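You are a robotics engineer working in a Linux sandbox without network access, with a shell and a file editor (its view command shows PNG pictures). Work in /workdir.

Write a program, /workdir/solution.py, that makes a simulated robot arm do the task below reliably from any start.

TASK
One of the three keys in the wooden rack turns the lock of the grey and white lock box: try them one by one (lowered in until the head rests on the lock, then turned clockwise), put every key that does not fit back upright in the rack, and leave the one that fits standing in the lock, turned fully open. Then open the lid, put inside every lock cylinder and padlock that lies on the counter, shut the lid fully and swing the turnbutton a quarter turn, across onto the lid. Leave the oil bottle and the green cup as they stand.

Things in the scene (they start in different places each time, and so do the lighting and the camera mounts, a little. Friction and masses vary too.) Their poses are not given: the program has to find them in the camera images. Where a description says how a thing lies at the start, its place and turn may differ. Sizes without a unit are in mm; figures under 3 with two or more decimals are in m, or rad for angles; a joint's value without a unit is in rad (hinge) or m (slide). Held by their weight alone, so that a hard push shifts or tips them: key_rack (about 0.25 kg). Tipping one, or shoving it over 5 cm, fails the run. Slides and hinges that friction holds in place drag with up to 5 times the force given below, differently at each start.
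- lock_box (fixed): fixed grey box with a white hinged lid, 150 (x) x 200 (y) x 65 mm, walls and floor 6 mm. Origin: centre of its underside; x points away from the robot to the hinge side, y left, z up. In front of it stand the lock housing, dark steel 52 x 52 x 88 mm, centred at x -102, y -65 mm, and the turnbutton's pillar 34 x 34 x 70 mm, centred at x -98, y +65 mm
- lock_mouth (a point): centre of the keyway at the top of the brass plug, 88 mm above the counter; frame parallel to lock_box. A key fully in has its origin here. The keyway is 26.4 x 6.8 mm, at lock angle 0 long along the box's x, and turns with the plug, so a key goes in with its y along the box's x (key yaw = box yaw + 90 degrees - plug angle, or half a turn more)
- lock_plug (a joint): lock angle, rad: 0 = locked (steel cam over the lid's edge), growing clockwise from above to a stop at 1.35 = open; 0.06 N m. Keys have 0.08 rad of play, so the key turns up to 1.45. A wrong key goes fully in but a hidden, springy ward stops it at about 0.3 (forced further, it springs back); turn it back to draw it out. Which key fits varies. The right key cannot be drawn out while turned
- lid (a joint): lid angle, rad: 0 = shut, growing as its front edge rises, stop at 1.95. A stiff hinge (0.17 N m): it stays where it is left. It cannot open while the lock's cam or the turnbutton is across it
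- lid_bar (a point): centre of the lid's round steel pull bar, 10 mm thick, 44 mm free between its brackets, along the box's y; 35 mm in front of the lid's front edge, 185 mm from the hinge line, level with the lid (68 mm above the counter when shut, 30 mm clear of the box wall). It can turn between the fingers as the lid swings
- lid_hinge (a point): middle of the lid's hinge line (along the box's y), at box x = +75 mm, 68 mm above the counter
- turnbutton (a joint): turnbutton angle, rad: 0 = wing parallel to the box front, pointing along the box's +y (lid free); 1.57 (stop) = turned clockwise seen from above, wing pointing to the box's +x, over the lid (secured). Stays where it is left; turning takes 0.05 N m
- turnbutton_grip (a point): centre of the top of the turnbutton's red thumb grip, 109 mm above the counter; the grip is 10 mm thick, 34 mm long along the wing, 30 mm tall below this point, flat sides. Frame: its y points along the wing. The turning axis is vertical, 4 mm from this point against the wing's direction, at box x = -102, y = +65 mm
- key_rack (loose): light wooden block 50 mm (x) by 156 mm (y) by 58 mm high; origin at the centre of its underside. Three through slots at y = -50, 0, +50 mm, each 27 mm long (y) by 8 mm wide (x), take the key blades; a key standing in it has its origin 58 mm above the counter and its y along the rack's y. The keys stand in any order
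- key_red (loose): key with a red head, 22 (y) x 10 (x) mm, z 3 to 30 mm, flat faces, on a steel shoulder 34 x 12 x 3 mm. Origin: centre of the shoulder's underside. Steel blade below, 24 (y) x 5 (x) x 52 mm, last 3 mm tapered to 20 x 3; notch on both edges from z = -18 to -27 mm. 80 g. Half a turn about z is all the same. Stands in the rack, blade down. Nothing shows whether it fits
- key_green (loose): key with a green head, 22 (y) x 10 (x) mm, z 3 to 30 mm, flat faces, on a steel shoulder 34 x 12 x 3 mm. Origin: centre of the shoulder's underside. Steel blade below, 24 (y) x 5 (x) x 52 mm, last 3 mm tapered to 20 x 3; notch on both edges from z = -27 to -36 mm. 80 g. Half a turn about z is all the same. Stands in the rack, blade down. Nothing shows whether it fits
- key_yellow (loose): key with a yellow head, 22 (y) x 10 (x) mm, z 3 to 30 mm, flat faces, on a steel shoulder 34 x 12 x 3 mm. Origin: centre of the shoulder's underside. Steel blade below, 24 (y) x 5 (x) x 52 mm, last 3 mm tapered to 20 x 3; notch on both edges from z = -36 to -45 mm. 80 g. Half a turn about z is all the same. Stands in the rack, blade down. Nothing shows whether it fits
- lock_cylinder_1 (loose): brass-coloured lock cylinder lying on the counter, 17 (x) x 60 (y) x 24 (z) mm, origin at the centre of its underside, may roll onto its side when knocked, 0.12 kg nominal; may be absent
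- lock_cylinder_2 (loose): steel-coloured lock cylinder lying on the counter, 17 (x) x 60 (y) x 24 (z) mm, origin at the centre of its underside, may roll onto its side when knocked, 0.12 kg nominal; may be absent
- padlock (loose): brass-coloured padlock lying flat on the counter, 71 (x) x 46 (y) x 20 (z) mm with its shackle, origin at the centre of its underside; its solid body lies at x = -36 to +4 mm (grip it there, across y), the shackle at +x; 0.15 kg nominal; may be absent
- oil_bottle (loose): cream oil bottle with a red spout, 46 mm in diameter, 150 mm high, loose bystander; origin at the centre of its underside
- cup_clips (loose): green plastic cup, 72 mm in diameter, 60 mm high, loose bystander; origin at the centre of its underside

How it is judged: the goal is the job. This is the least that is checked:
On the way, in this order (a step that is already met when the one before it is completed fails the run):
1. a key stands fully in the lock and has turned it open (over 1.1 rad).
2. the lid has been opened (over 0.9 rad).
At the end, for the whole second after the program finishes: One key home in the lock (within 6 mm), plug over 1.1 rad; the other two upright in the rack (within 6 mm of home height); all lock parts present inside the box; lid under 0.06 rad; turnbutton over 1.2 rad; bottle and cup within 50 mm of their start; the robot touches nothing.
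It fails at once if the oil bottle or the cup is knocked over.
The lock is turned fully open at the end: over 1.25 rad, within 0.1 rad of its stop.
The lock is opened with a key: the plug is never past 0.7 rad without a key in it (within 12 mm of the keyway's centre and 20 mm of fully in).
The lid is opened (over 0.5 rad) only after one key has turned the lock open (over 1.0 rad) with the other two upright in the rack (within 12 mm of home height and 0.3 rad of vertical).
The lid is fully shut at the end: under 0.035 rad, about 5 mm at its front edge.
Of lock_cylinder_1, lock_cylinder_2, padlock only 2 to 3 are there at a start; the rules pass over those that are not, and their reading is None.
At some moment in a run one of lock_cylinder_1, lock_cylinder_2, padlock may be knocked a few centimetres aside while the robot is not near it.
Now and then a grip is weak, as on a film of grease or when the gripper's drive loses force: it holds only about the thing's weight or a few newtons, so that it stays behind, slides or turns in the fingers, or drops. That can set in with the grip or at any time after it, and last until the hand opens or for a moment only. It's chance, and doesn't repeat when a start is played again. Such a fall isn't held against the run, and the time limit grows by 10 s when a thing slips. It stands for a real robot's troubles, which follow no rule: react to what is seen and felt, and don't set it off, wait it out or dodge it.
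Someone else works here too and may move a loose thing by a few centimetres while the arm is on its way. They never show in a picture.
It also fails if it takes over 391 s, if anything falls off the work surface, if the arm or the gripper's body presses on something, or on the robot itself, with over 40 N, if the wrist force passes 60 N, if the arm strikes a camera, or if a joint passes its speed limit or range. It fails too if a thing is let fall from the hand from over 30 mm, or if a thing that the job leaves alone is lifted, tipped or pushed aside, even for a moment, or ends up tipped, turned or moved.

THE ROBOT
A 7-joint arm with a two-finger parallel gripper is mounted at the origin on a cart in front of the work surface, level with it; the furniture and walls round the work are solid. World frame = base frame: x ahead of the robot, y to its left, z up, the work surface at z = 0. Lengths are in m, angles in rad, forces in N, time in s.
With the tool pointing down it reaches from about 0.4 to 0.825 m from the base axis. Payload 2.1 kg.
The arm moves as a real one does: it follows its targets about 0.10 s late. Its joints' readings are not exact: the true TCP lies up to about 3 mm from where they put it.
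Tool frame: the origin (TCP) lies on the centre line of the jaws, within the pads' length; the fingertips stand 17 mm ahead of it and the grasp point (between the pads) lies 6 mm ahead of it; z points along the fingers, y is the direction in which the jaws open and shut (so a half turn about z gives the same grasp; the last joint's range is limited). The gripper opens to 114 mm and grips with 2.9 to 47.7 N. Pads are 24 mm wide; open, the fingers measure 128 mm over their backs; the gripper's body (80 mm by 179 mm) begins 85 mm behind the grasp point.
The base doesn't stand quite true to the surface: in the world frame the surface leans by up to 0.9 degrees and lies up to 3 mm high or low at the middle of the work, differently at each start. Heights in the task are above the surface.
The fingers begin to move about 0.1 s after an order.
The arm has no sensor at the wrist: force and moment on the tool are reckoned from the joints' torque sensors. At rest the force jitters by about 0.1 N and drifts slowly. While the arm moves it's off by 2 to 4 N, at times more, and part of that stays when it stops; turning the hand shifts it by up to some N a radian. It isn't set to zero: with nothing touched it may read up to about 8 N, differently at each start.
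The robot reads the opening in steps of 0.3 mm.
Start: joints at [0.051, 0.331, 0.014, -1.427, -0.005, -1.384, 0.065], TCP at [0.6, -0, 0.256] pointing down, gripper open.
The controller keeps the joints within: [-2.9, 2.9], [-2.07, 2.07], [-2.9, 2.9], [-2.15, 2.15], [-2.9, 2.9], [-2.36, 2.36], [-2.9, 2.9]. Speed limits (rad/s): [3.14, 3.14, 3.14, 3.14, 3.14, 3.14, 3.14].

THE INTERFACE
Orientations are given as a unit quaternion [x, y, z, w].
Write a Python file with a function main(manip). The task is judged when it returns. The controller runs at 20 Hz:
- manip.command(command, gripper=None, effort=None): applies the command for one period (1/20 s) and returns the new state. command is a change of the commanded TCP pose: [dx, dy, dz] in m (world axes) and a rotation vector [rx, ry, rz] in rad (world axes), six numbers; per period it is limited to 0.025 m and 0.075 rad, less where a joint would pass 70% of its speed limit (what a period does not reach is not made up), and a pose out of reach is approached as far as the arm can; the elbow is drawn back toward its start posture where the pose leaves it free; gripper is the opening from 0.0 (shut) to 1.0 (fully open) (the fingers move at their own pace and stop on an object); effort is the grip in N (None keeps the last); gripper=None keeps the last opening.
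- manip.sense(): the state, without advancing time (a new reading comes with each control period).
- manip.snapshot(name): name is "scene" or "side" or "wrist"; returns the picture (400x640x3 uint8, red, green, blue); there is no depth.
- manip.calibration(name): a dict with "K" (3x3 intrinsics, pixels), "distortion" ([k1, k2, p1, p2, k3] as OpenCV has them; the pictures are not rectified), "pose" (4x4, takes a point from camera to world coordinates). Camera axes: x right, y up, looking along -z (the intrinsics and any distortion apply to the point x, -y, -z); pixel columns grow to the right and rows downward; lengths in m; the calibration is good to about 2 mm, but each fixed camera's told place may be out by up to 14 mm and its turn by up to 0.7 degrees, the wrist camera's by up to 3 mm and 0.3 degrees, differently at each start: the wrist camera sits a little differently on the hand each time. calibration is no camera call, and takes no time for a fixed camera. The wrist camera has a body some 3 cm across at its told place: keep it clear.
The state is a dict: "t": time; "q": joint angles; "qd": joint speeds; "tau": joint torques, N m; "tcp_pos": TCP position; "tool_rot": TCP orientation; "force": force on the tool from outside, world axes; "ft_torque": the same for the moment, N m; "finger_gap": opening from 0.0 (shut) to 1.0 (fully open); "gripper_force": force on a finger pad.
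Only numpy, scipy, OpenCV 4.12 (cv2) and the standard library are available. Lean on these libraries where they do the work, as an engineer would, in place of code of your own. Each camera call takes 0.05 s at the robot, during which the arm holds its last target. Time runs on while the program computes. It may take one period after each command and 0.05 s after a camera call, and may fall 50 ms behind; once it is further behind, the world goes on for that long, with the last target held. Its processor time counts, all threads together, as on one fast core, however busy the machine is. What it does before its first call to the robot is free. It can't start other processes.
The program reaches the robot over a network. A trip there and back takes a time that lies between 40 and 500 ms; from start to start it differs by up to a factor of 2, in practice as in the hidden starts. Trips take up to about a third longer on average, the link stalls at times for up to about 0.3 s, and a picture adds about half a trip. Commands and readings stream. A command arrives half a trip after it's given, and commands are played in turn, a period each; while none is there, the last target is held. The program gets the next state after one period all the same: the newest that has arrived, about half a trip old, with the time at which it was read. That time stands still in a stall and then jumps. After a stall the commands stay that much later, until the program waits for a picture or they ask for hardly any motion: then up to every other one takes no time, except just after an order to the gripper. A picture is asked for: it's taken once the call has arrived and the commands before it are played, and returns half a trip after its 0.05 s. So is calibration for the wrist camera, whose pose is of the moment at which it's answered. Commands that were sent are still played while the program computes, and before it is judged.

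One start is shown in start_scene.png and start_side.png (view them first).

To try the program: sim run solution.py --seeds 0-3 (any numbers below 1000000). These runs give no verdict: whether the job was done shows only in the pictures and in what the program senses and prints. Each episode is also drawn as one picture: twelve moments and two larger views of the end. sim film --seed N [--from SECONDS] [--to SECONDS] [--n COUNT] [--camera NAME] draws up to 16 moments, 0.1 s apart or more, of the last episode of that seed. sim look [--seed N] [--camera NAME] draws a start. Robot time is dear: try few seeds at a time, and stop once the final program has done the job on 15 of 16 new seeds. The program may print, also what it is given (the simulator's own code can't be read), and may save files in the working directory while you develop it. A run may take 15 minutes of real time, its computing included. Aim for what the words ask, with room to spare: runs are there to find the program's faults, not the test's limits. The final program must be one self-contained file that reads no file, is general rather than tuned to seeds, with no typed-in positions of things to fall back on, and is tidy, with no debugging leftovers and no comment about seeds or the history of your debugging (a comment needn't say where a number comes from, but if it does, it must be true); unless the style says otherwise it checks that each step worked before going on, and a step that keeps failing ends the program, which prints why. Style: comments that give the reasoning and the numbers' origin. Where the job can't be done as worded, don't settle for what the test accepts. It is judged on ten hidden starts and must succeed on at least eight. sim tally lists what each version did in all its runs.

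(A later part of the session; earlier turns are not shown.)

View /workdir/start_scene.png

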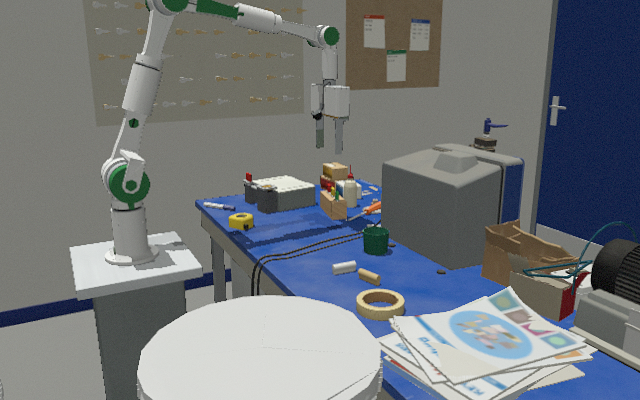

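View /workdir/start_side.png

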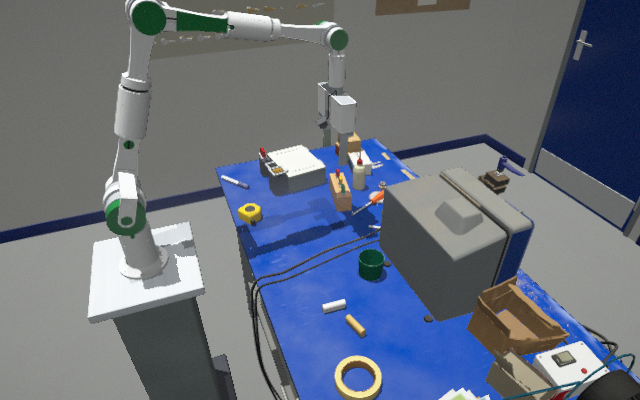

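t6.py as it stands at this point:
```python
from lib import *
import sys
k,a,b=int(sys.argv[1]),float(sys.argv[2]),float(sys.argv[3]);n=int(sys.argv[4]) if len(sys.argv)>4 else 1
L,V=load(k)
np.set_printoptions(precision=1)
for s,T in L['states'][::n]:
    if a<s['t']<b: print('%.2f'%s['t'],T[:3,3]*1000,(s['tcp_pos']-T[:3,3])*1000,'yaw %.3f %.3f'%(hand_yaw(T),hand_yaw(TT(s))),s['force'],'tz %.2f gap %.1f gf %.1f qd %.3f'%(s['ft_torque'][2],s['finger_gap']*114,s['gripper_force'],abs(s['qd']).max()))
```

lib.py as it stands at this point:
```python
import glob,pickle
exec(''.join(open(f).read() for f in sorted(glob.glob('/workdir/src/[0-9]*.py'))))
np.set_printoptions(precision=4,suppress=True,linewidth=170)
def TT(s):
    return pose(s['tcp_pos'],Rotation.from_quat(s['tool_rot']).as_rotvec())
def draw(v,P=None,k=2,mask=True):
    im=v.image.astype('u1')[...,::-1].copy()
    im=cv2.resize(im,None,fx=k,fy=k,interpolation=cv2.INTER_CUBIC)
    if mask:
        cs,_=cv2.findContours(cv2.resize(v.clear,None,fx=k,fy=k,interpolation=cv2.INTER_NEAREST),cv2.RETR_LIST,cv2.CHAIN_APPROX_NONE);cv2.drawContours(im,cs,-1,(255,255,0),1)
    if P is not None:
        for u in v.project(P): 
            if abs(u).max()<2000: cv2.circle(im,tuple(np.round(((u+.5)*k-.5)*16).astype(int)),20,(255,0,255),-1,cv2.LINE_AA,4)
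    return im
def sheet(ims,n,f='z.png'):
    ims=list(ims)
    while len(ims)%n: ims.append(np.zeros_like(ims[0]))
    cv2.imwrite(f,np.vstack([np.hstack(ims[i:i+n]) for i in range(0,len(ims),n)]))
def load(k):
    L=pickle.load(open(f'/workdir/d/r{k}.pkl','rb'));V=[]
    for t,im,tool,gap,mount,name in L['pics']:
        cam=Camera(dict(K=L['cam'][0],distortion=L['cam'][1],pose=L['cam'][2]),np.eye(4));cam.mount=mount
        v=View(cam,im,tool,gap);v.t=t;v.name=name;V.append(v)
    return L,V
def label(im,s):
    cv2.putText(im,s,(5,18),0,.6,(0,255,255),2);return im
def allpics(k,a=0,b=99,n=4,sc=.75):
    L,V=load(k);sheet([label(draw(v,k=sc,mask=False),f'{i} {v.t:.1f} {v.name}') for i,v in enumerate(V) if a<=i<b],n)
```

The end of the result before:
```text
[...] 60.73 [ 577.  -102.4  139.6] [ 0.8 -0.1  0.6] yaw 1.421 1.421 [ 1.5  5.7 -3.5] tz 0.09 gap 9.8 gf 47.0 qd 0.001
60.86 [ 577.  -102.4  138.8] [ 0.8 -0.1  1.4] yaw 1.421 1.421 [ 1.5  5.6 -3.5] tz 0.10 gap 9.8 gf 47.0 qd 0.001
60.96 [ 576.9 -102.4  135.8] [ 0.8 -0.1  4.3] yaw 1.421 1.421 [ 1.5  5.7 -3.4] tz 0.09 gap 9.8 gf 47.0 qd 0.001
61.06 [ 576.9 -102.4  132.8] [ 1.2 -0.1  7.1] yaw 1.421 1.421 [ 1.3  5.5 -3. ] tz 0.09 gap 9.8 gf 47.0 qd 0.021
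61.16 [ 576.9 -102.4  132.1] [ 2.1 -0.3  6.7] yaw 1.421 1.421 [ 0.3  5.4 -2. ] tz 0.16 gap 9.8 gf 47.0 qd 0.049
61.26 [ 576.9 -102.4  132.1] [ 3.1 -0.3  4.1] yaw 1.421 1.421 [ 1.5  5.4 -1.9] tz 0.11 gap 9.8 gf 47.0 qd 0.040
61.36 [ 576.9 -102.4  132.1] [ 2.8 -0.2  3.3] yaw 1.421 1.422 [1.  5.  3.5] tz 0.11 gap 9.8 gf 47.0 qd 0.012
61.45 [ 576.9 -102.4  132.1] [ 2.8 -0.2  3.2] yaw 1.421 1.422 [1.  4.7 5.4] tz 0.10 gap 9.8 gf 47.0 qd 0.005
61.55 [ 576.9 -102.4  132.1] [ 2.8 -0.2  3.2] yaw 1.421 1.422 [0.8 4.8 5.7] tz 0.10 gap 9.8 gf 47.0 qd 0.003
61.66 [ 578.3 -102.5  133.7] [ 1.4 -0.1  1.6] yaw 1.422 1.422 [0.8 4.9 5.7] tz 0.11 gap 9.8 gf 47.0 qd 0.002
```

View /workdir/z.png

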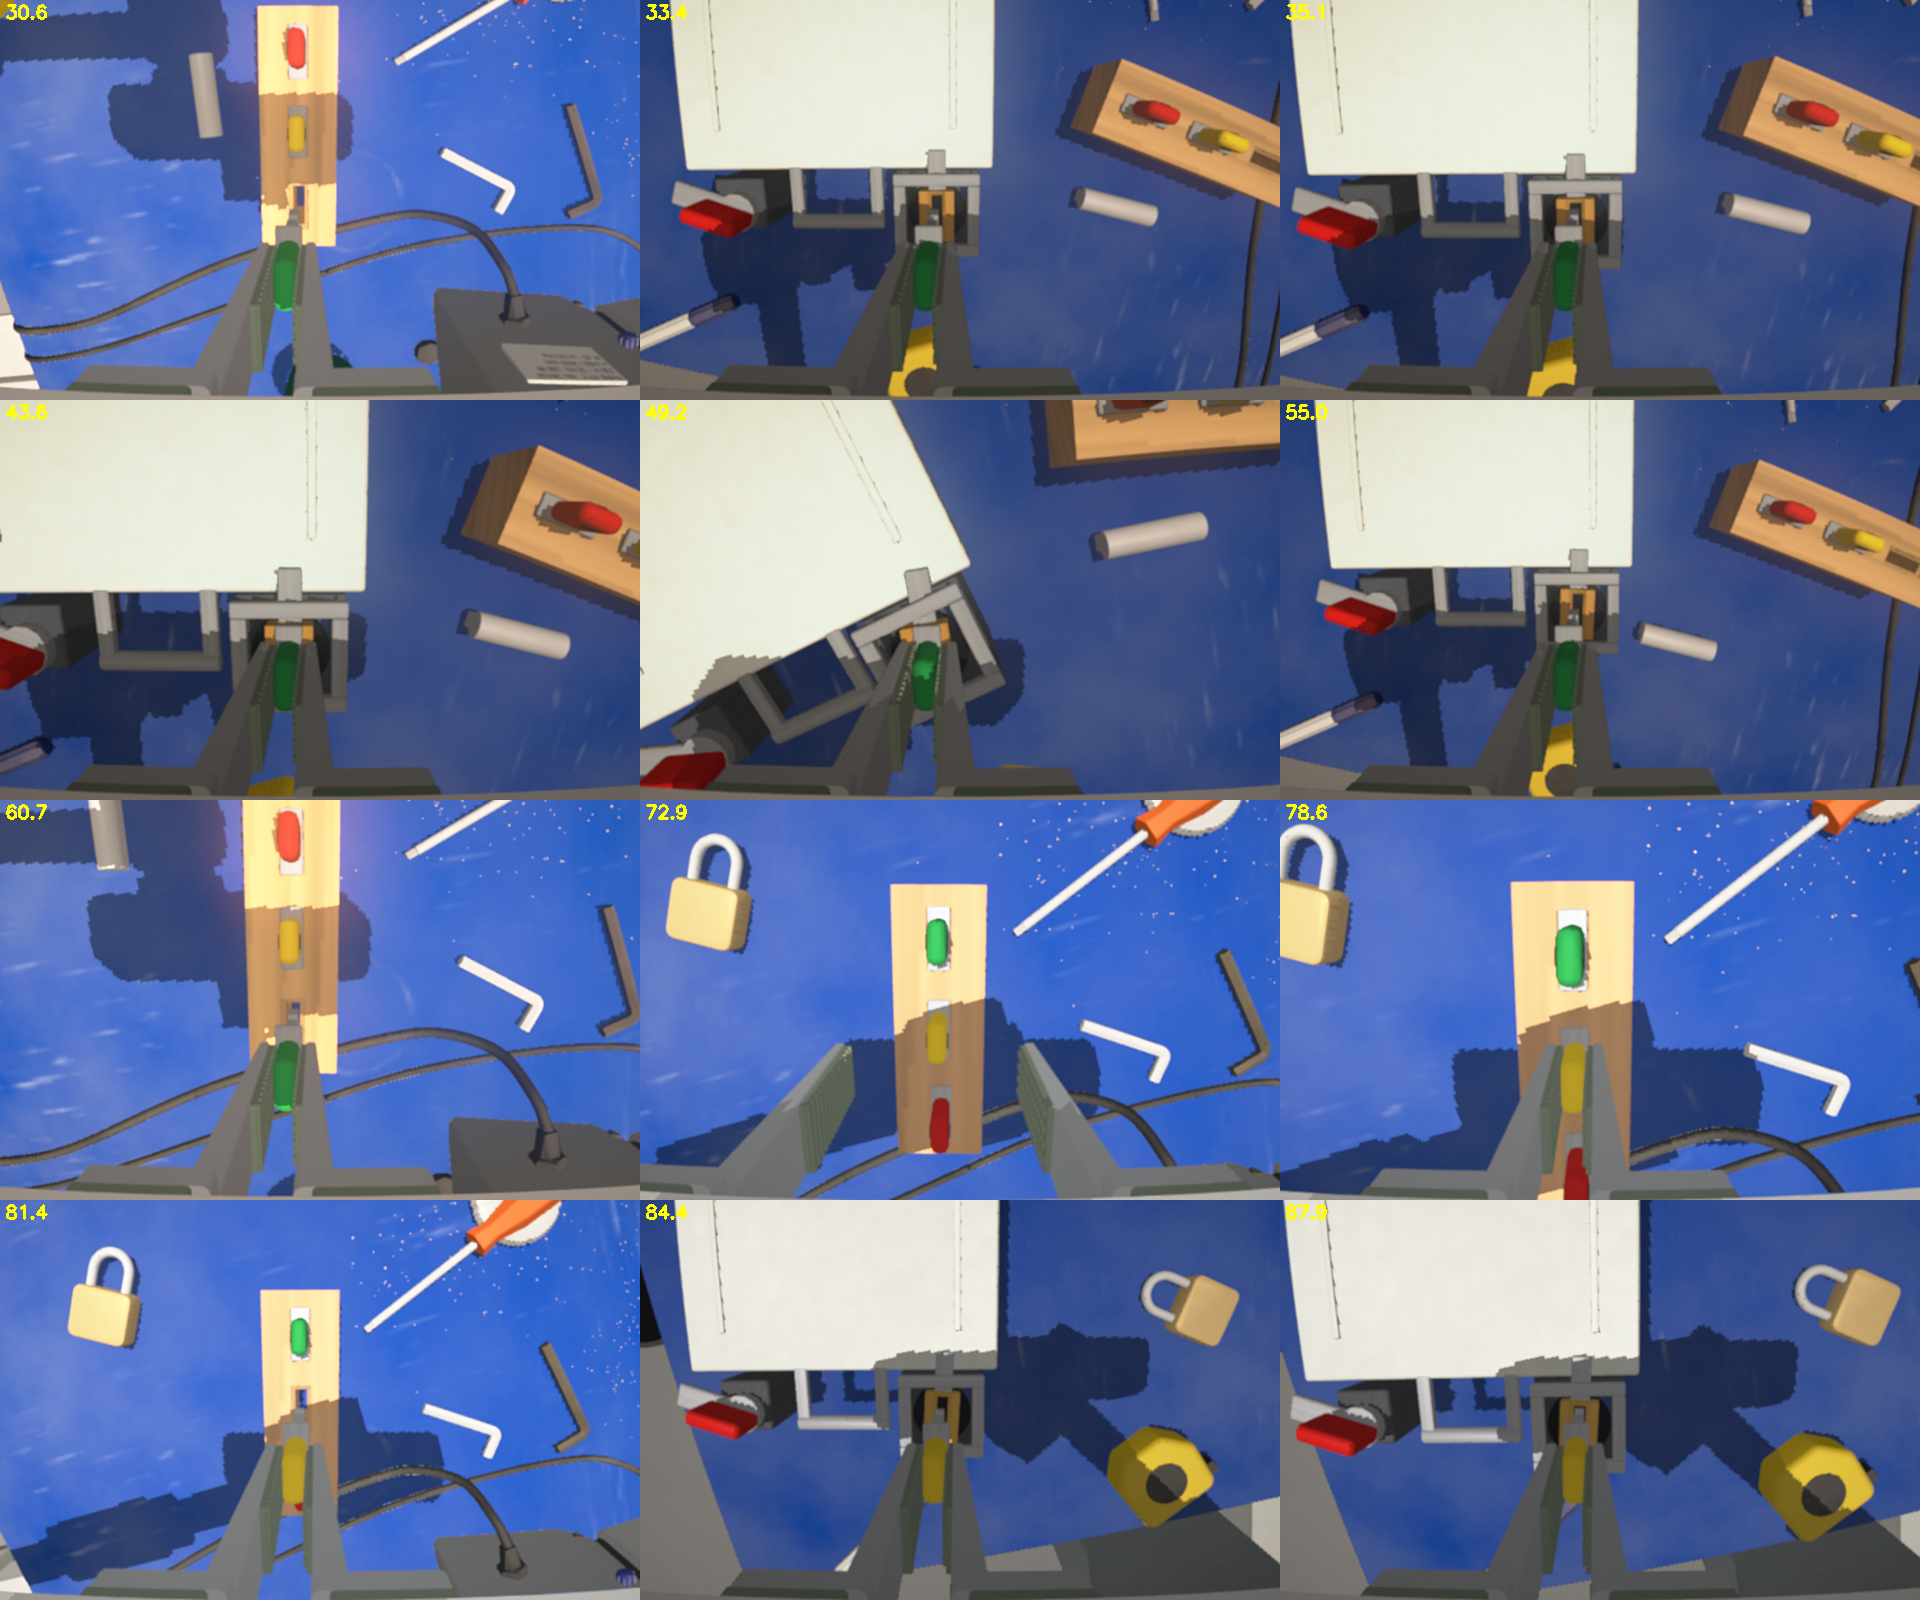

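```bash
cd /workdir; python3 t6.py 2 84.4 85.6 2; python3 t6.py 2 90.7 94 3; python3 -c "
from lib import *
L,V=load(2)
print([(i,round(v.t,1)) for i,v in enumerate(V)])
def crop(v):
    P=apply(v.tool,[(.017,.006,.021),(.017,-.006,.021),(.012,.0025,.073),(.012,-.0025,.073),(.010,0,.076)])
    im=draw(v,P,k=5,mask=False)[170*5:320*5,255*5:335*5];return label(np.clip(im*1.4,0,255).astype('u1'),str(v.t))
sheet([crop(V[i]) for i in (8,-4,-3,-2,-1)],5)"
```

View /workdir/z.png

```text
84.47 [446.2 260.6 194.2] [0.6 0.  1.2] yaw -0.186 -0.186 [ 3.8  2.3 -4.6] tz -0.12 gap 9.8 gf 47.0 qd 0.002
84.57 [446.2 260.6 191.1] [ 0.6 -0.   4. ] yaw -0.186 -0.186 [ 3.4  1.8 -4.6] tz -0.11 gap 9.8 gf 47.0 qd 0.005
84.67 [446.2 260.8 180.9] [ 0.6 -0.2 14. ] yaw -0.186 -0.186 [ 3.3  1.4 -4.7] tz -0.11 gap 9.8 gf 47.0 qd 0.004
84.75 [446.1 260.9 173.7] [ 0.8 -0.2 20.9] yaw -0.186 -0.186 [ 3.   0.8 -4.1] tz -0.11 gap 9.8 gf 47.0 qd 0.035
84.87 [446.1 260.9 173.2] [ 0.8 -0.2 17.2] yaw -0.186 -0.186 [ 2.5  1.8 -3.6] tz -0.07 gap 9.8 gf 47.0 qd 0.161
84.94 [446.1 260.9 173.2] [ 0.8 -0.  10.5] yaw -0.186 -0.186 [ 2.5 -0.1 -3.9] tz -0.11 gap 9.8 gf 47.0 qd 0.195
85.07 [446.1 260.9 173.2] [ 0.3 -0.2  2.4] yaw -0.186 -0.185 [2.8 0.8 3.6] tz -0.11 gap 9.8 gf 47.0 qd 0.020
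85.15 [446.1 260.9 173.2] [ 0.3 -0.3  2.3] yaw -0.186 -0.186 [3.  1.1 3.6] tz -0.11 gap 9.8 gf 47.0 qd 0.009
85.28 [446.1 260.9 173.2] [ 0.3 -0.3  2.3] yaw -0.186 -0.186 [2.9 1.2 3.3] tz -0.10 gap 9.8 gf 47.0 qd 0.008
85.34 [446.1 260.9 173.2] [ 0.3 -0.3  2.3] yaw -0.186 -0.186 [2.9 1.2 3.4] tz -0.10 gap 9.8 gf 47.0 qd 0.007
85.47 [446.1 260.9 173.2] [ 0.3 -0.3  2.3] yaw -0.186 -0.186 [3.  1.1 3. ] tz -0.12 gap 9.8 gf 47.0 qd 0.007
85.58 [446.1 260.9 173.2] [ 0.3 -0.3  2.3] yaw -0.186 -0.186 [3.1 1.  3.6] tz -0.11 gap 9.8 gf 47.0 qd 0.014
90.83 [446.1 261.1 155.2] [ 0.2 -0.2 -4.4] yaw -0.186 -0.195 [ 7.7  0.8 -2.2] tz -0.06 gap 9.8 gf 47.0 qd 0.001
90.97 [446.1 261.1 155. ] [ 0.2 -0.2 -4.2] yaw -0.186 -0.195 [ 7.7  0.9 -2.4] tz -0.07 gap 9.8 gf 47.0 qd 0.001
91.12 [446.1 261.1 154.6] [ 0.2 -0.2 -3.8] yaw -0.186 -0.195 [ 7.8  1.  -2.1] tz -0.07 gap 9.8 gf 47.0 qd 0.001
91.28 [446.1 261.1 153.8] [ 0.3 -0.2 -3.1] yaw -0.186 -0.195 [ 7.3  0.7 -2.4] tz -0.04 gap 9.8 gf 47.0 qd 0.004
91.42 [446.1 261.1 152.6] [ 0.3 -0.2 -2.4] yaw -0.186 -0.195 [ 7.6  0.5 -2.1] tz -0.06 gap 9.8 gf 47.0 qd 0.009
91.58 [446.  261.2 150.9] [ 0.3 -0.2 -1.6] yaw -0.186 -0.195 [ 8.2  0.4 -1.9] tz -0.10 gap 9.8 gf 47.0 qd 0.016
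91.72 [446.  261.2 148.8] [ 0.3 -0.3 -0.8] yaw -0.186 -0.195 [ 8.   0.9 -2.2] tz -0.08 gap 9.8 gf 47.0 qd 0.022
91.87 [446.  261.2 146.3] [ 0.3 -0.3  0. ] yaw -0.186 -0.195 [ 8.  -0.6 -3.1] tz -0.10 gap 9.8 gf 47.0 qd 0.028
92.01 [446.  261.3 143.6] [ 0.3 -0.3  0.8] yaw -0.186 -0.195 [ 8.4  1.3 -3.8] tz -0.08 gap 9.8 gf 47.0 qd 0.034
92.13 [446.  261.3 140.7] [ 0.3 -0.3  1.6] yaw -0.186 -0.195 [ 9.2  1.7 -3.9] tz -0.11 gap 9.8 gf 47.0 qd 0.039
92.13 [446.  261.4 137.7] [ 0.3 -0.3  4.6] yaw -0.186 -0.195 [ 9.2  1.7 -3.9] tz -0.11 gap 9.8 gf 47.0 qd 0.039
92.41 [446.  261.4 134.7] [ 0.3 -0.3  2.8] yaw -0.186 -0.195 [ 8.6  1.7 -3.1] tz -0.09 gap 9.8 gf 47.0 qd 0.015
92.41 [446.  261.4 131.9] [ 0.3 -0.4  5.6] yaw -0.186 -0.195 [ 8.6  1.7 -3.1] tz -0.09 gap 9.8 gf 47.0 qd 0.015
92.78 [445.9 261.5 129.4] [ 0.3 -0.4  3.8] yaw -0.186 -0.195 [ 8.6  0.3 -2.5] tz -0.11 gap 9.8 gf 47.0 qd 0.036
92.92 [445.9 261.5 127.2] [ 0.3 -0.3  3.6] yaw -0.186 -0.195 [ 8.7 -0.6 -1.6] tz -0.14 gap 9.8 gf 47.0 qd 0.041
93.08 [445.9 261.5 125.3] [ 0.3 -0.3  2.7] yaw -0.186 -0.195 [ 8.1 -0.6 -2.9] tz -0.12 gap 9.8 gf 47.0 qd 0.040
93.22 [445.9 261.5 123.9] [ 0.3 -0.3  3.3] yaw -0.186 -0.195 [ 5.8 -1.4  6.7] tz -0.13 gap 9.8 gf 47.0 qd 0.004
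93.35 [445.9 261.5 123.7] [ 0.2 -0.3  3.4] yaw -0.187 -0.195 [ 4.1 -1.5 12.6] tz -0.12 gap 9.8 gf 47.0 qd 0.002
[(0, 4.6), (1, 8.4), (2, 11.8), (3, 15.4), (4, 19.1), (5, 22.6), (6, 29.2), (7, 31.8), (8, 35.1), (9, 38.9), (10, 47.8), (11, 54.1), (12, 60.2), (13, 65.3), (14, 72.9), (15, 78.6), (16, 81.4), (17, 84.4), (18, 87.9)]
```

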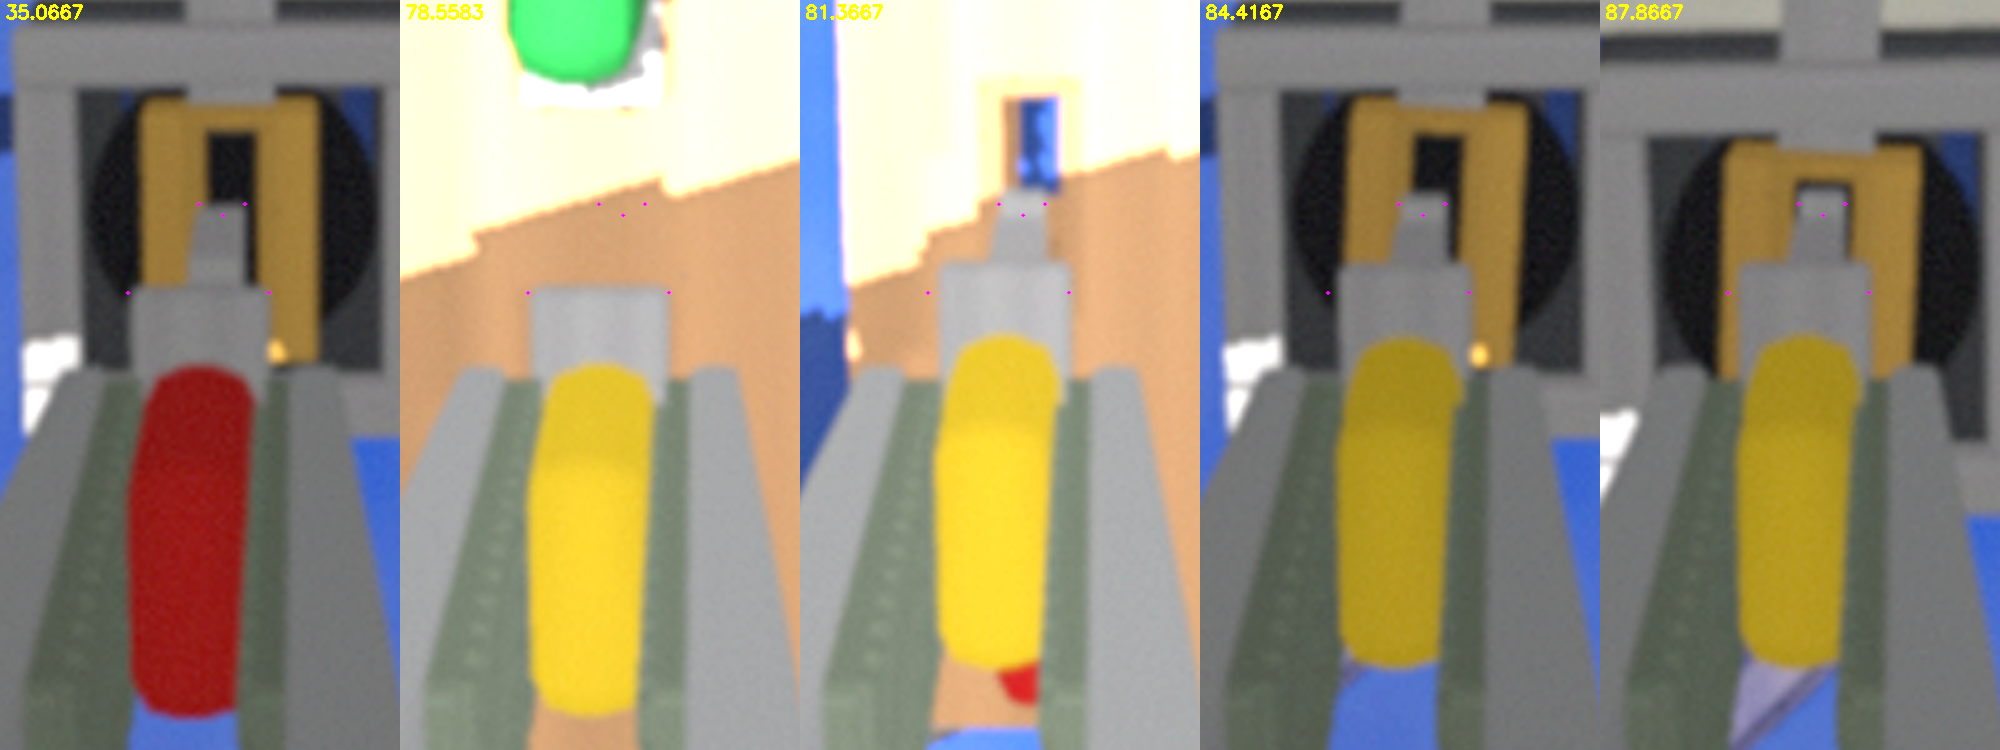

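```bash
cd /workdir; cat > t9.py <<'E'
from lib import *
import sys
k,a,b=int(sys.argv[1]),float(sys.argv[2]),float(sys.argv[3]);n=int(sys.argv[4]) if len(sys.argv)>4 else 1
L,V=load(k)
np.set_printoptions(precision=1,floatmode='fixed')
q0=None
for s,T in L['states'][::n]:
    if a<s['t']<b:
        if q0 is None:q0=s['q']
        print('%.2f'%s['t'],T[:3,3]*1000,(s['tcp_pos']-T[:3,3])*1000,Rotation.from_matrix(TT(s)[:3,:3]@T[:3,:3].T).as_rotvec()*1000,(s['q']-q0)*1000)
E
python3 t9.py 1 56.8 61.6 2; echo; python3 t9.py 1 32.6 42 4
```

```text
56.91 [ 577.5 -102.2  175.6] [-2.0  2.1  2.7] [ -1.3  -4.6 -27.2] [0.0 0.0 0.0 0.0 0.0 0.0 0.0]
56.99 [ 577.5 -102.2  173.5] [-0.9 -1.0  4.5] [-1.3 -4.2 -9.8] [ -6.4   3.3   1.7   3.8  -0.9  -0.9 -21.8]
57.10 [ 577.3 -102.3  164.1] [-0.1 -1.5 13.1] [-0.6 -3.0 -1.0] [ -8.5   5.8   3.3   5.7  -1.0  -1.4 -31.2]
57.20 [ 577.2 -102.3  151.0] [ 0.2 -0.8 25.2] [-0.1 -1.4  0.7] [ -8.1   7.6   4.0   5.9  -1.0  -1.5 -32.0]
57.31 [ 577.0 -102.3  141.7] [ 1.2 -0.7 29.8] [-0.1 -1.5  1.2] [ -7.7  12.7   3.9   1.8  -1.1   7.8 -32.0]
57.40 [ 577.0 -102.4  139.6] [ 2.4 -0.3 20.4] [-0.2 -4.8  2.0] [ -7.0  21.8   3.9 -12.8  -1.0  34.8 -31.8]
57.50 [ 577.0 -102.4  139.6] [1.7 0.3 7.6] [ 0.1 -2.8  2.3] [ -5.6  32.3   3.0 -28.9  -0.8  59.4 -31.5]
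57.60 [ 577.0 -102.4  139.6] [0.1 0.3 1.0] [0.4 1.3 1.6] [ -4.5  37.9   1.4 -37.1  -0.4  69.0 -31.3]
57.71 [ 577.0 -102.4  139.6] [ 0.1 -0.0  0.2] [0.0 0.5 0.9] [ -3.6  38.5  -0.3 -38.3  -0.1  71.7 -31.3]
57.79 [ 577.0 -102.4  139.6] [ 0.5 -0.1  0.2] [-0.1 -0.8  0.5] [ -2.9  38.5  -1.2 -38.3   0.3  73.0 -31.3]
57.90 [ 577.0 -102.4  139.6] [ 0.6 -0.0  0.2] [-0.2 -1.5  0.3] [ -2.1  38.5  -2.1 -38.3   0.6  73.7 -31.3]
57.99 [ 577.0 -102.4  139.6] [ 0.6 -0.0  0.2] [-0.2 -1.5  0.1] [ -1.6  38.5  -2.8 -38.3   0.9  73.7 -31.3]
58.08 [ 577.0 -102.4  139.6] [ 0.5 -0.0  0.3] [-0.2 -1.4 -0.1] [ -1.1  38.5  -3.4 -38.3   1.2  73.7 -31.3]
58.20 [ 577.0 -102.4  139.6] [ 0.5 -0.0  0.3] [-0.2 -1.4 -0.4] [ -0.6  38.5  -4.1 -38.3   1.5  73.7 -31.3]
58.27 [ 577.0 -102.4  139.6] [ 0.4 -0.0  0.1] [-0.2 -1.5 -0.4] [ -0.2  38.5  -4.6 -38.8   1.8  74.3 -31.5]
58.38 [ 577.0 -102.4  139.6] [-0.1 -0.0 -0.0] [-0.0 -0.5 -0.4] [  0.2  38.5  -5.2 -39.0   2.0  73.5 -31.8]
58.50 [ 577.0 -102.4  139.6] [-0.3 -0.0 -0.2] [ 0.1  0.4 -0.3] [  0.6  38.9  -5.9 -39.0   2.3  72.9 -32.1]
58.61 [ 577.0 -102.4  139.6] [-0.5  0.0 -0.3] [ 0.1  1.0 -0.3] [  1.0  39.0  -6.4 -39.1   2.5  72.6 -32.4]
58.70 [ 577.0 -102.4  139.6] [-0.6  0.0 -0.3] [ 0.2  1.2 -0.2] [  1.4  39.1  -6.9 -39.1   2.7  72.4 -32.5]
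58.78 [ 577.0 -102.4  139.6] [-0.7  0.0 -0.4] [ 0.2  1.4 -0.2] [  1.7  39.2  -7.3 -39.1   2.9  72.3 -32.7]
58.91 [ 577.0 -102.4  139.6] [-0.7  0.0 -0.4] [ 0.2  1.6 -0.1] [  2.1  39.3  -7.8 -39.0   3.1  72.2 -32.9]
59.01 [ 577.0 -102.4  139.6] [-0.7  0.1 -0.4] [0.2 1.6 0.0] [  2.5  39.4  -8.2 -39.1   3.2  72.2 -33.1]
59.10 [ 577.0 -102.4  139.6] [-0.8  0.1 -0.5] [0.2 1.7 0.1] [  2.7  39.4  -8.5 -39.1   3.4  72.2 -33.3]
59.18 [ 577.0 -102.4  139.6] [-0.8  0.1 -0.5] [0.2 1.8 0.1] [  3.0  39.5  -8.9 -39.1   3.5  72.2 -33.4]
59.28 [ 577.0 -102.4  139.6] [-0.8  0.1 -0.5] [0.2 1.8 0.1] [  3.3  39.5  -9.3 -39.1   3.7  72.2 -33.5]
59.39 [ 577.0 -102.4  139.6] [-0.9  0.1 -0.5] [0.2 1.9 0.0] [  3.6  39.6  -9.7 -39.1   3.8  72.2 -33.6]
59.48 [ 577.0 -102.4  139.6] [-0.5  0.0 -0.3] [0.1 1.2 0.0] [  3.8  39.7  -9.9 -38.3   3.9  72.1 -33.7]
59.61 [ 577.0 -102.4  139.6] [ 0.0 -0.0  0.2] [0.0 0.2 0.0] [  4.1  39.7 -10.4 -37.2   4.1  72.2 -33.8]
59.68 [ 577.0 -102.4  139.6] [ 0.2 -0.0  0.3] [-0.0 -0.2  0.0] [  4.3  39.7 -10.6 -36.8   4.2  72.2 -33.9]
59.81 [ 577.0 -102.4  139.6] [ 0.5 -0.1  0.5] [-0.1 -0.8 -0.0] [  4.6  39.8 -11.0 -36.4   4.4  72.5 -34.0]
59.91 [ 577.0 -102.4  139.6] [ 0.6 -0.1  0.5] [-0.1 -1.1  0.0] [  4.9  39.9 -11.3 -36.2   4.5  72.6 -34.1]
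60.00 [ 577.0 -102.4  139.6] [ 0.6 -0.1  0.5] [-0.1 -1.2 -0.0] [  5.1  39.9 -11.6 -36.0   4.6  72.6 -34.2]
60.08 [ 577.0 -102.4  139.6] [ 0.7 -0.1  0.6] [-0.1 -1.3  0.0] [  5.3  40.0 -11.8 -35.9   4.7  72.7 -34.3]
60.20 [ 577.0 -102.4  139.6] [ 0.7 -0.1  0.6] [-0.2 -1.4 -0.0] [  5.5  40.0 -12.2 -35.8   4.8  72.7 -34.4]
60.29 [ 577.0 -102.4  139.6] [ 0.7 -0.1  0.6] [-0.2 -1.4  0.0] [  5.7  40.1 -12.4 -35.8   5.0  72.7 -34.5]
60.73 [ 577.0 -102.4  139.6] [ 0.8 -0.1  0.6] [-0.2 -1.5  0.0] [  6.4  40.2 -13.3 -35.6   5.3  72.7 -34.8]
60.86 [ 577.0 -102.4  138.8] [ 0.8 -0.1  1.4] [-0.2 -1.5  0.0] [  6.4  40.2 -13.3 -35.6   5.3  72.7 -34.8]
60.96 [ 576.9 -102.4  135.8] [ 0.8 -0.1  4.3] [-0.2 -1.5  0.0] [  6.4  40.2 -13.3 -35.6   5.3  72.7 -34.8]
61.06 [ 576.9 -102.4  132.8] [ 1.2 -0.1  7.1] [-0.2 -2.2 -0.1] [  6.5  40.7 -13.4 -35.6   5.4  73.9 -34.8]
61.16 [ 576.9 -102.4  132.1] [ 2.1 -0.3  6.7] [-0.4 -3.8 -0.1] [  6.7  42.5 -13.9 -35.6   5.5  77.4 -35.0]
61.26 [ 576.9 -102.4  132.1] [ 3.1 -0.3  4.1] [-0.7 -6.3  0.1] [  7.0  45.3 -14.1 -38.0   5.6  85.0 -35.1]
61.36 [ 576.9 -102.4  132.1] [ 2.8 -0.2  3.3] [-1.0 -5.5  0.4] [  7.6  45.9 -14.5 -39.3   5.4  86.2 -35.1]
61.45 [ 576.9 -102.4  132.1] [ 2.8 -0.2  3.2] [-1.5 -5.7  0.9] [  8.3  45.8 -15.0 -39.7   5.1  86.8 -35.2]
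61.55 [ 576.9 -102.4  132.1] [ 2.8 -0.2  3.2] [-1.4 -5.8  0.9] [  8.4  45.8 -15.2 -39.8   5.2  86.9 -35.3]

32.66 [505.3 119.6 189.5] [1.5 0.8 0.8] [-0.0 -1.7  5.1] [0.0 0.0 0.0 0.0 0.0 0.0 0.0]
32.86 [505.3 119.6 189.5] [0.5 0.6 0.3] [-0.4 -0.6  0.9] [ 0.2 -0.9 -0.1 -2.4  0.0  0.3  4.3]
33.03 [505.3 119.6 189.5] [0.1 0.5 0.2] [-0.4 -0.3  0.8] [ 0.2 -1.5 -0.0 -3.3  0.1  0.4  4.4]
33.62 [505.2 119.6 181.8] [0.2 0.0 7.8] [-0.0  0.0 -0.3] [-2.6 -1.9  1.9 -3.9  0.0  0.4  4.6]
33.81 [505.0 119.6 168.5] [ 0.8  0.1 17.4] [ 1.1 -4.1 -0.3] [ -2.9  -0.9   2.2 -11.5  -0.1  13.1   4.6]
34.01 [505.0 119.6 168.5] [-0.3 -0.3  1.6] [-0.3 -0.7 -0.5] [ -3.4  12.2   2.6 -32.9   0.5  44.1   4.1]
34.21 [505.0 119.6 168.5] [ 0.1 -0.1  0.5] [-0.2 -0.9 -0.1] [ -3.8  14.0   3.2 -33.5   0.5  46.7   3.9]
34.42 [505.0 119.6 168.5] [ 0.2 -0.0  0.2] [-0.2 -0.4 -0.0] [ -4.4  14.4   3.9 -33.5   0.5  46.7   3.9]
34.61 [505.0 119.6 168.5] [0.2 0.0 0.1] [-0.1 -0.2  0.0] [ -4.8  14.5   4.4 -33.5   0.5  46.7   3.9]
34.80 [505.0 119.6 168.5] [0.2 0.1 0.1] [ 0.0 -0.2  0.1] [ -5.3  14.5   5.0 -33.5   0.5  46.7   3.9]
35.34 [505.0 119.6 168.1] [0.1 0.0 0.4] [-0.1  0.2  0.0] [ -5.9  14.5   5.7 -33.9   0.3  46.7   4.1]
35.55 [505.0 119.5 165.2] [0.2 0.0 3.1] [-0.2 -0.1  0.0] [ -6.1  14.5   5.9 -34.2   0.1  47.2   4.3]
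35.75 [504.9 119.5 161.9] [ 0.2 -0.0  4.0] [-0.1 -0.3 -0.0] [ -6.5  16.4   6.4 -37.7   0.1  52.7   4.3]
35.94 [504.9 119.5 161.0] [ 0.1 -0.1  1.5] [-0.4  0.0 -0.1] [ -6.8  19.4   6.7 -42.1   0.1  59.8   4.3]
36.15 [504.9 119.5 161.0] [ 0.1 -0.1  0.1] [-0.4 -0.0 -0.1] [ -7.1  20.6   7.0 -44.0   0.1  62.9   4.3]
36.34 [504.9 119.5 161.0] [ 0.1 -0.0  0.1] [-0.3 -0.1 -0.0] [ -7.3  20.6   7.3 -44.0   0.1  63.1   4.3]
36.55 [504.9 119.5 160.7] [ 0.1 -0.0  0.3] [-0.2  0.0  0.0] [ -7.6  20.6   7.6 -44.1   0.1  63.1   4.3]
36.74 [504.9 119.5 158.5] [0.1 0.0 2.4] [-0.1 -0.0  0.0] [ -7.8  20.6   7.9 -44.3   0.1  63.4   4.3]
36.94 [504.8 119.5 154.8] [0.2 0.0 4.7] [-0.1 -0.2  0.0] [ -8.0  21.8   8.1 -46.4   0.1  66.9   4.3]
37.11 [504.8 119.5 151.6] [ 0.2 -0.0  5.0] [-0.3 -0.1 -0.0] [ -8.1  24.4   8.2 -50.2   0.1  73.1   4.3]
37.35 [504.8 119.5 150.5] [ 0.1 -0.1  1.7] [-0.5  0.0 -0.1] [ -8.3  28.4   8.4 -55.7   0.1  82.4   4.3]
37.53 [504.8 119.5 150.5] [ 0.1 -0.1  0.2] [-0.6 -0.1 -0.2] [ -8.5  29.8   8.5 -57.6   0.1  85.7   4.3]
37.74 [504.8 119.5 150.5] [ 0.2 -0.1  0.1] [-0.5 -0.2 -0.1] [ -8.6  29.9   8.7 -57.8   0.1  86.2   4.3]
37.94 [504.8 119.5 150.5] [ 0.1 -0.1  0.1] [-0.4 -0.1 -0.1] [ -8.7  29.9   8.8 -57.9   0.2  86.2   4.2]
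38.14 [504.8 119.5 150.3] [ 0.1 -0.0  0.2] [-0.3 -0.0 -0.1] [ -8.8  29.9   9.0 -57.9   0.3  86.2   4.2]
38.33 [504.7 119.5 149.7] [ 0.1 -0.0  0.8] [-0.3 -0.0  0.0] [ -8.9  29.9   9.1 -58.0   0.3  86.3   4.1]
38.52 [504.7 119.5 148.3] [ 0.2 -0.0  1.8] [-0.2 -0.2  0.0] [ -9.0  30.1   9.2 -58.6   0.3  87.4   4.1]
38.74 [504.7 119.5 146.2] [ 0.2 -0.0  2.6] [-0.2 -0.1 -0.0] [ -9.1  31.4   9.3 -60.2   0.4  90.0   4.1]
38.95 [504.7 119.5 143.3] [ 0.2 -0.0  3.5] [-0.2 -0.1 -0.0] [ -9.2  33.3   9.4 -62.8   0.5  94.5   4.0]
39.15 [504.6 119.5 139.8] [ 0.2 -0.0  4.2] [-0.2 -0.0 -0.0] [ -9.3  35.9   9.4 -66.2   0.7 100.5   3.9]
39.31 [504.5 119.4 136.0] [ 0.2 -0.0  5.5] [-0.2 -0.0  0.0] [ -9.3  38.4   9.5 -69.4   0.9 106.2   3.7]
39.55 [504.5 119.4 132.0] [ 0.2 -0.0  4.9] [-0.2 -0.0 -0.0] [ -9.4  42.8   9.5 -74.9   1.2 116.1   3.4]
39.74 [504.4 119.4 128.2] [ 0.2 -0.0  5.0] [-0.2 -0.0 -0.0] [ -9.4  46.6   9.5 -79.5   1.4 124.5   3.2]
39.85 [504.4 119.4 124.7] [0.2 0.0 6.3] [-0.2 -0.0 -0.0] [ -9.5  48.8   9.5 -82.0   1.6 129.2   3.1]
40.15 [504.3 119.4 121.8] [ 0.2 -0.0  4.3] [-0.2 -0.1  0.0] [ -9.5  53.9   9.5 -87.8   1.9 140.1   2.7]
40.34 [504.3 119.4 119.7] [0.2 0.0 3.5] [-0.2 -0.1  0.0] [ -9.5  56.9   9.5 -91.1   2.2 146.4   2.6]
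40.55 [504.3 119.4 118.3] [0.1 0.0 2.3] [-0.2 -0.0  0.1] [ -9.5  59.7   9.5 -94.1   2.4 152.1   2.4]
40.74 [504.3 119.4 117.6] [0.1 0.0 1.3] [-0.2 -0.0  0.1] [ -9.5  61.4   9.5 -95.9   2.6 155.7   2.3]
40.95 [504.3 119.4 117.5] [0.1 0.0 0.4] [-0.2 -0.1  0.1] [ -9.5  62.5   9.5 -97.1   2.6 158.0   2.2]
41.13 [504.3 119.4 117.5] [0.1 0.0 0.1] [-0.2 -0.1  0.1] [ -9.5  62.9   9.5 -97.5   2.7 158.7   2.2]
41.33 [504.3 119.4 117.5] [0.1 0.0 0.1] [-0.2 -0.1  0.1] [ -9.5  62.9   9.5 -97.5   2.7 158.8   2.2]
41.53 [504.3 119.4 116.8] [0.1 0.0 0.8] [-0.2 -0.1  0.1] [ -9.5  62.9   9.5 -97.5   2.7 158.8   2.2]
41.74 [504.3 119.4 115.4] [0.2 0.1 1.9] [-0.2 -0.3  0.1] [ -9.5  63.2   9.5 -97.8   2.7 159.7   2.2]
41.94 [504.2 119.4 113.9] [ 0.1 -0.0  1.8] [-0.2  0.0 -0.1] [ -9.7  64.8   9.5 -99.5   2.9 162.6   2.1]
```

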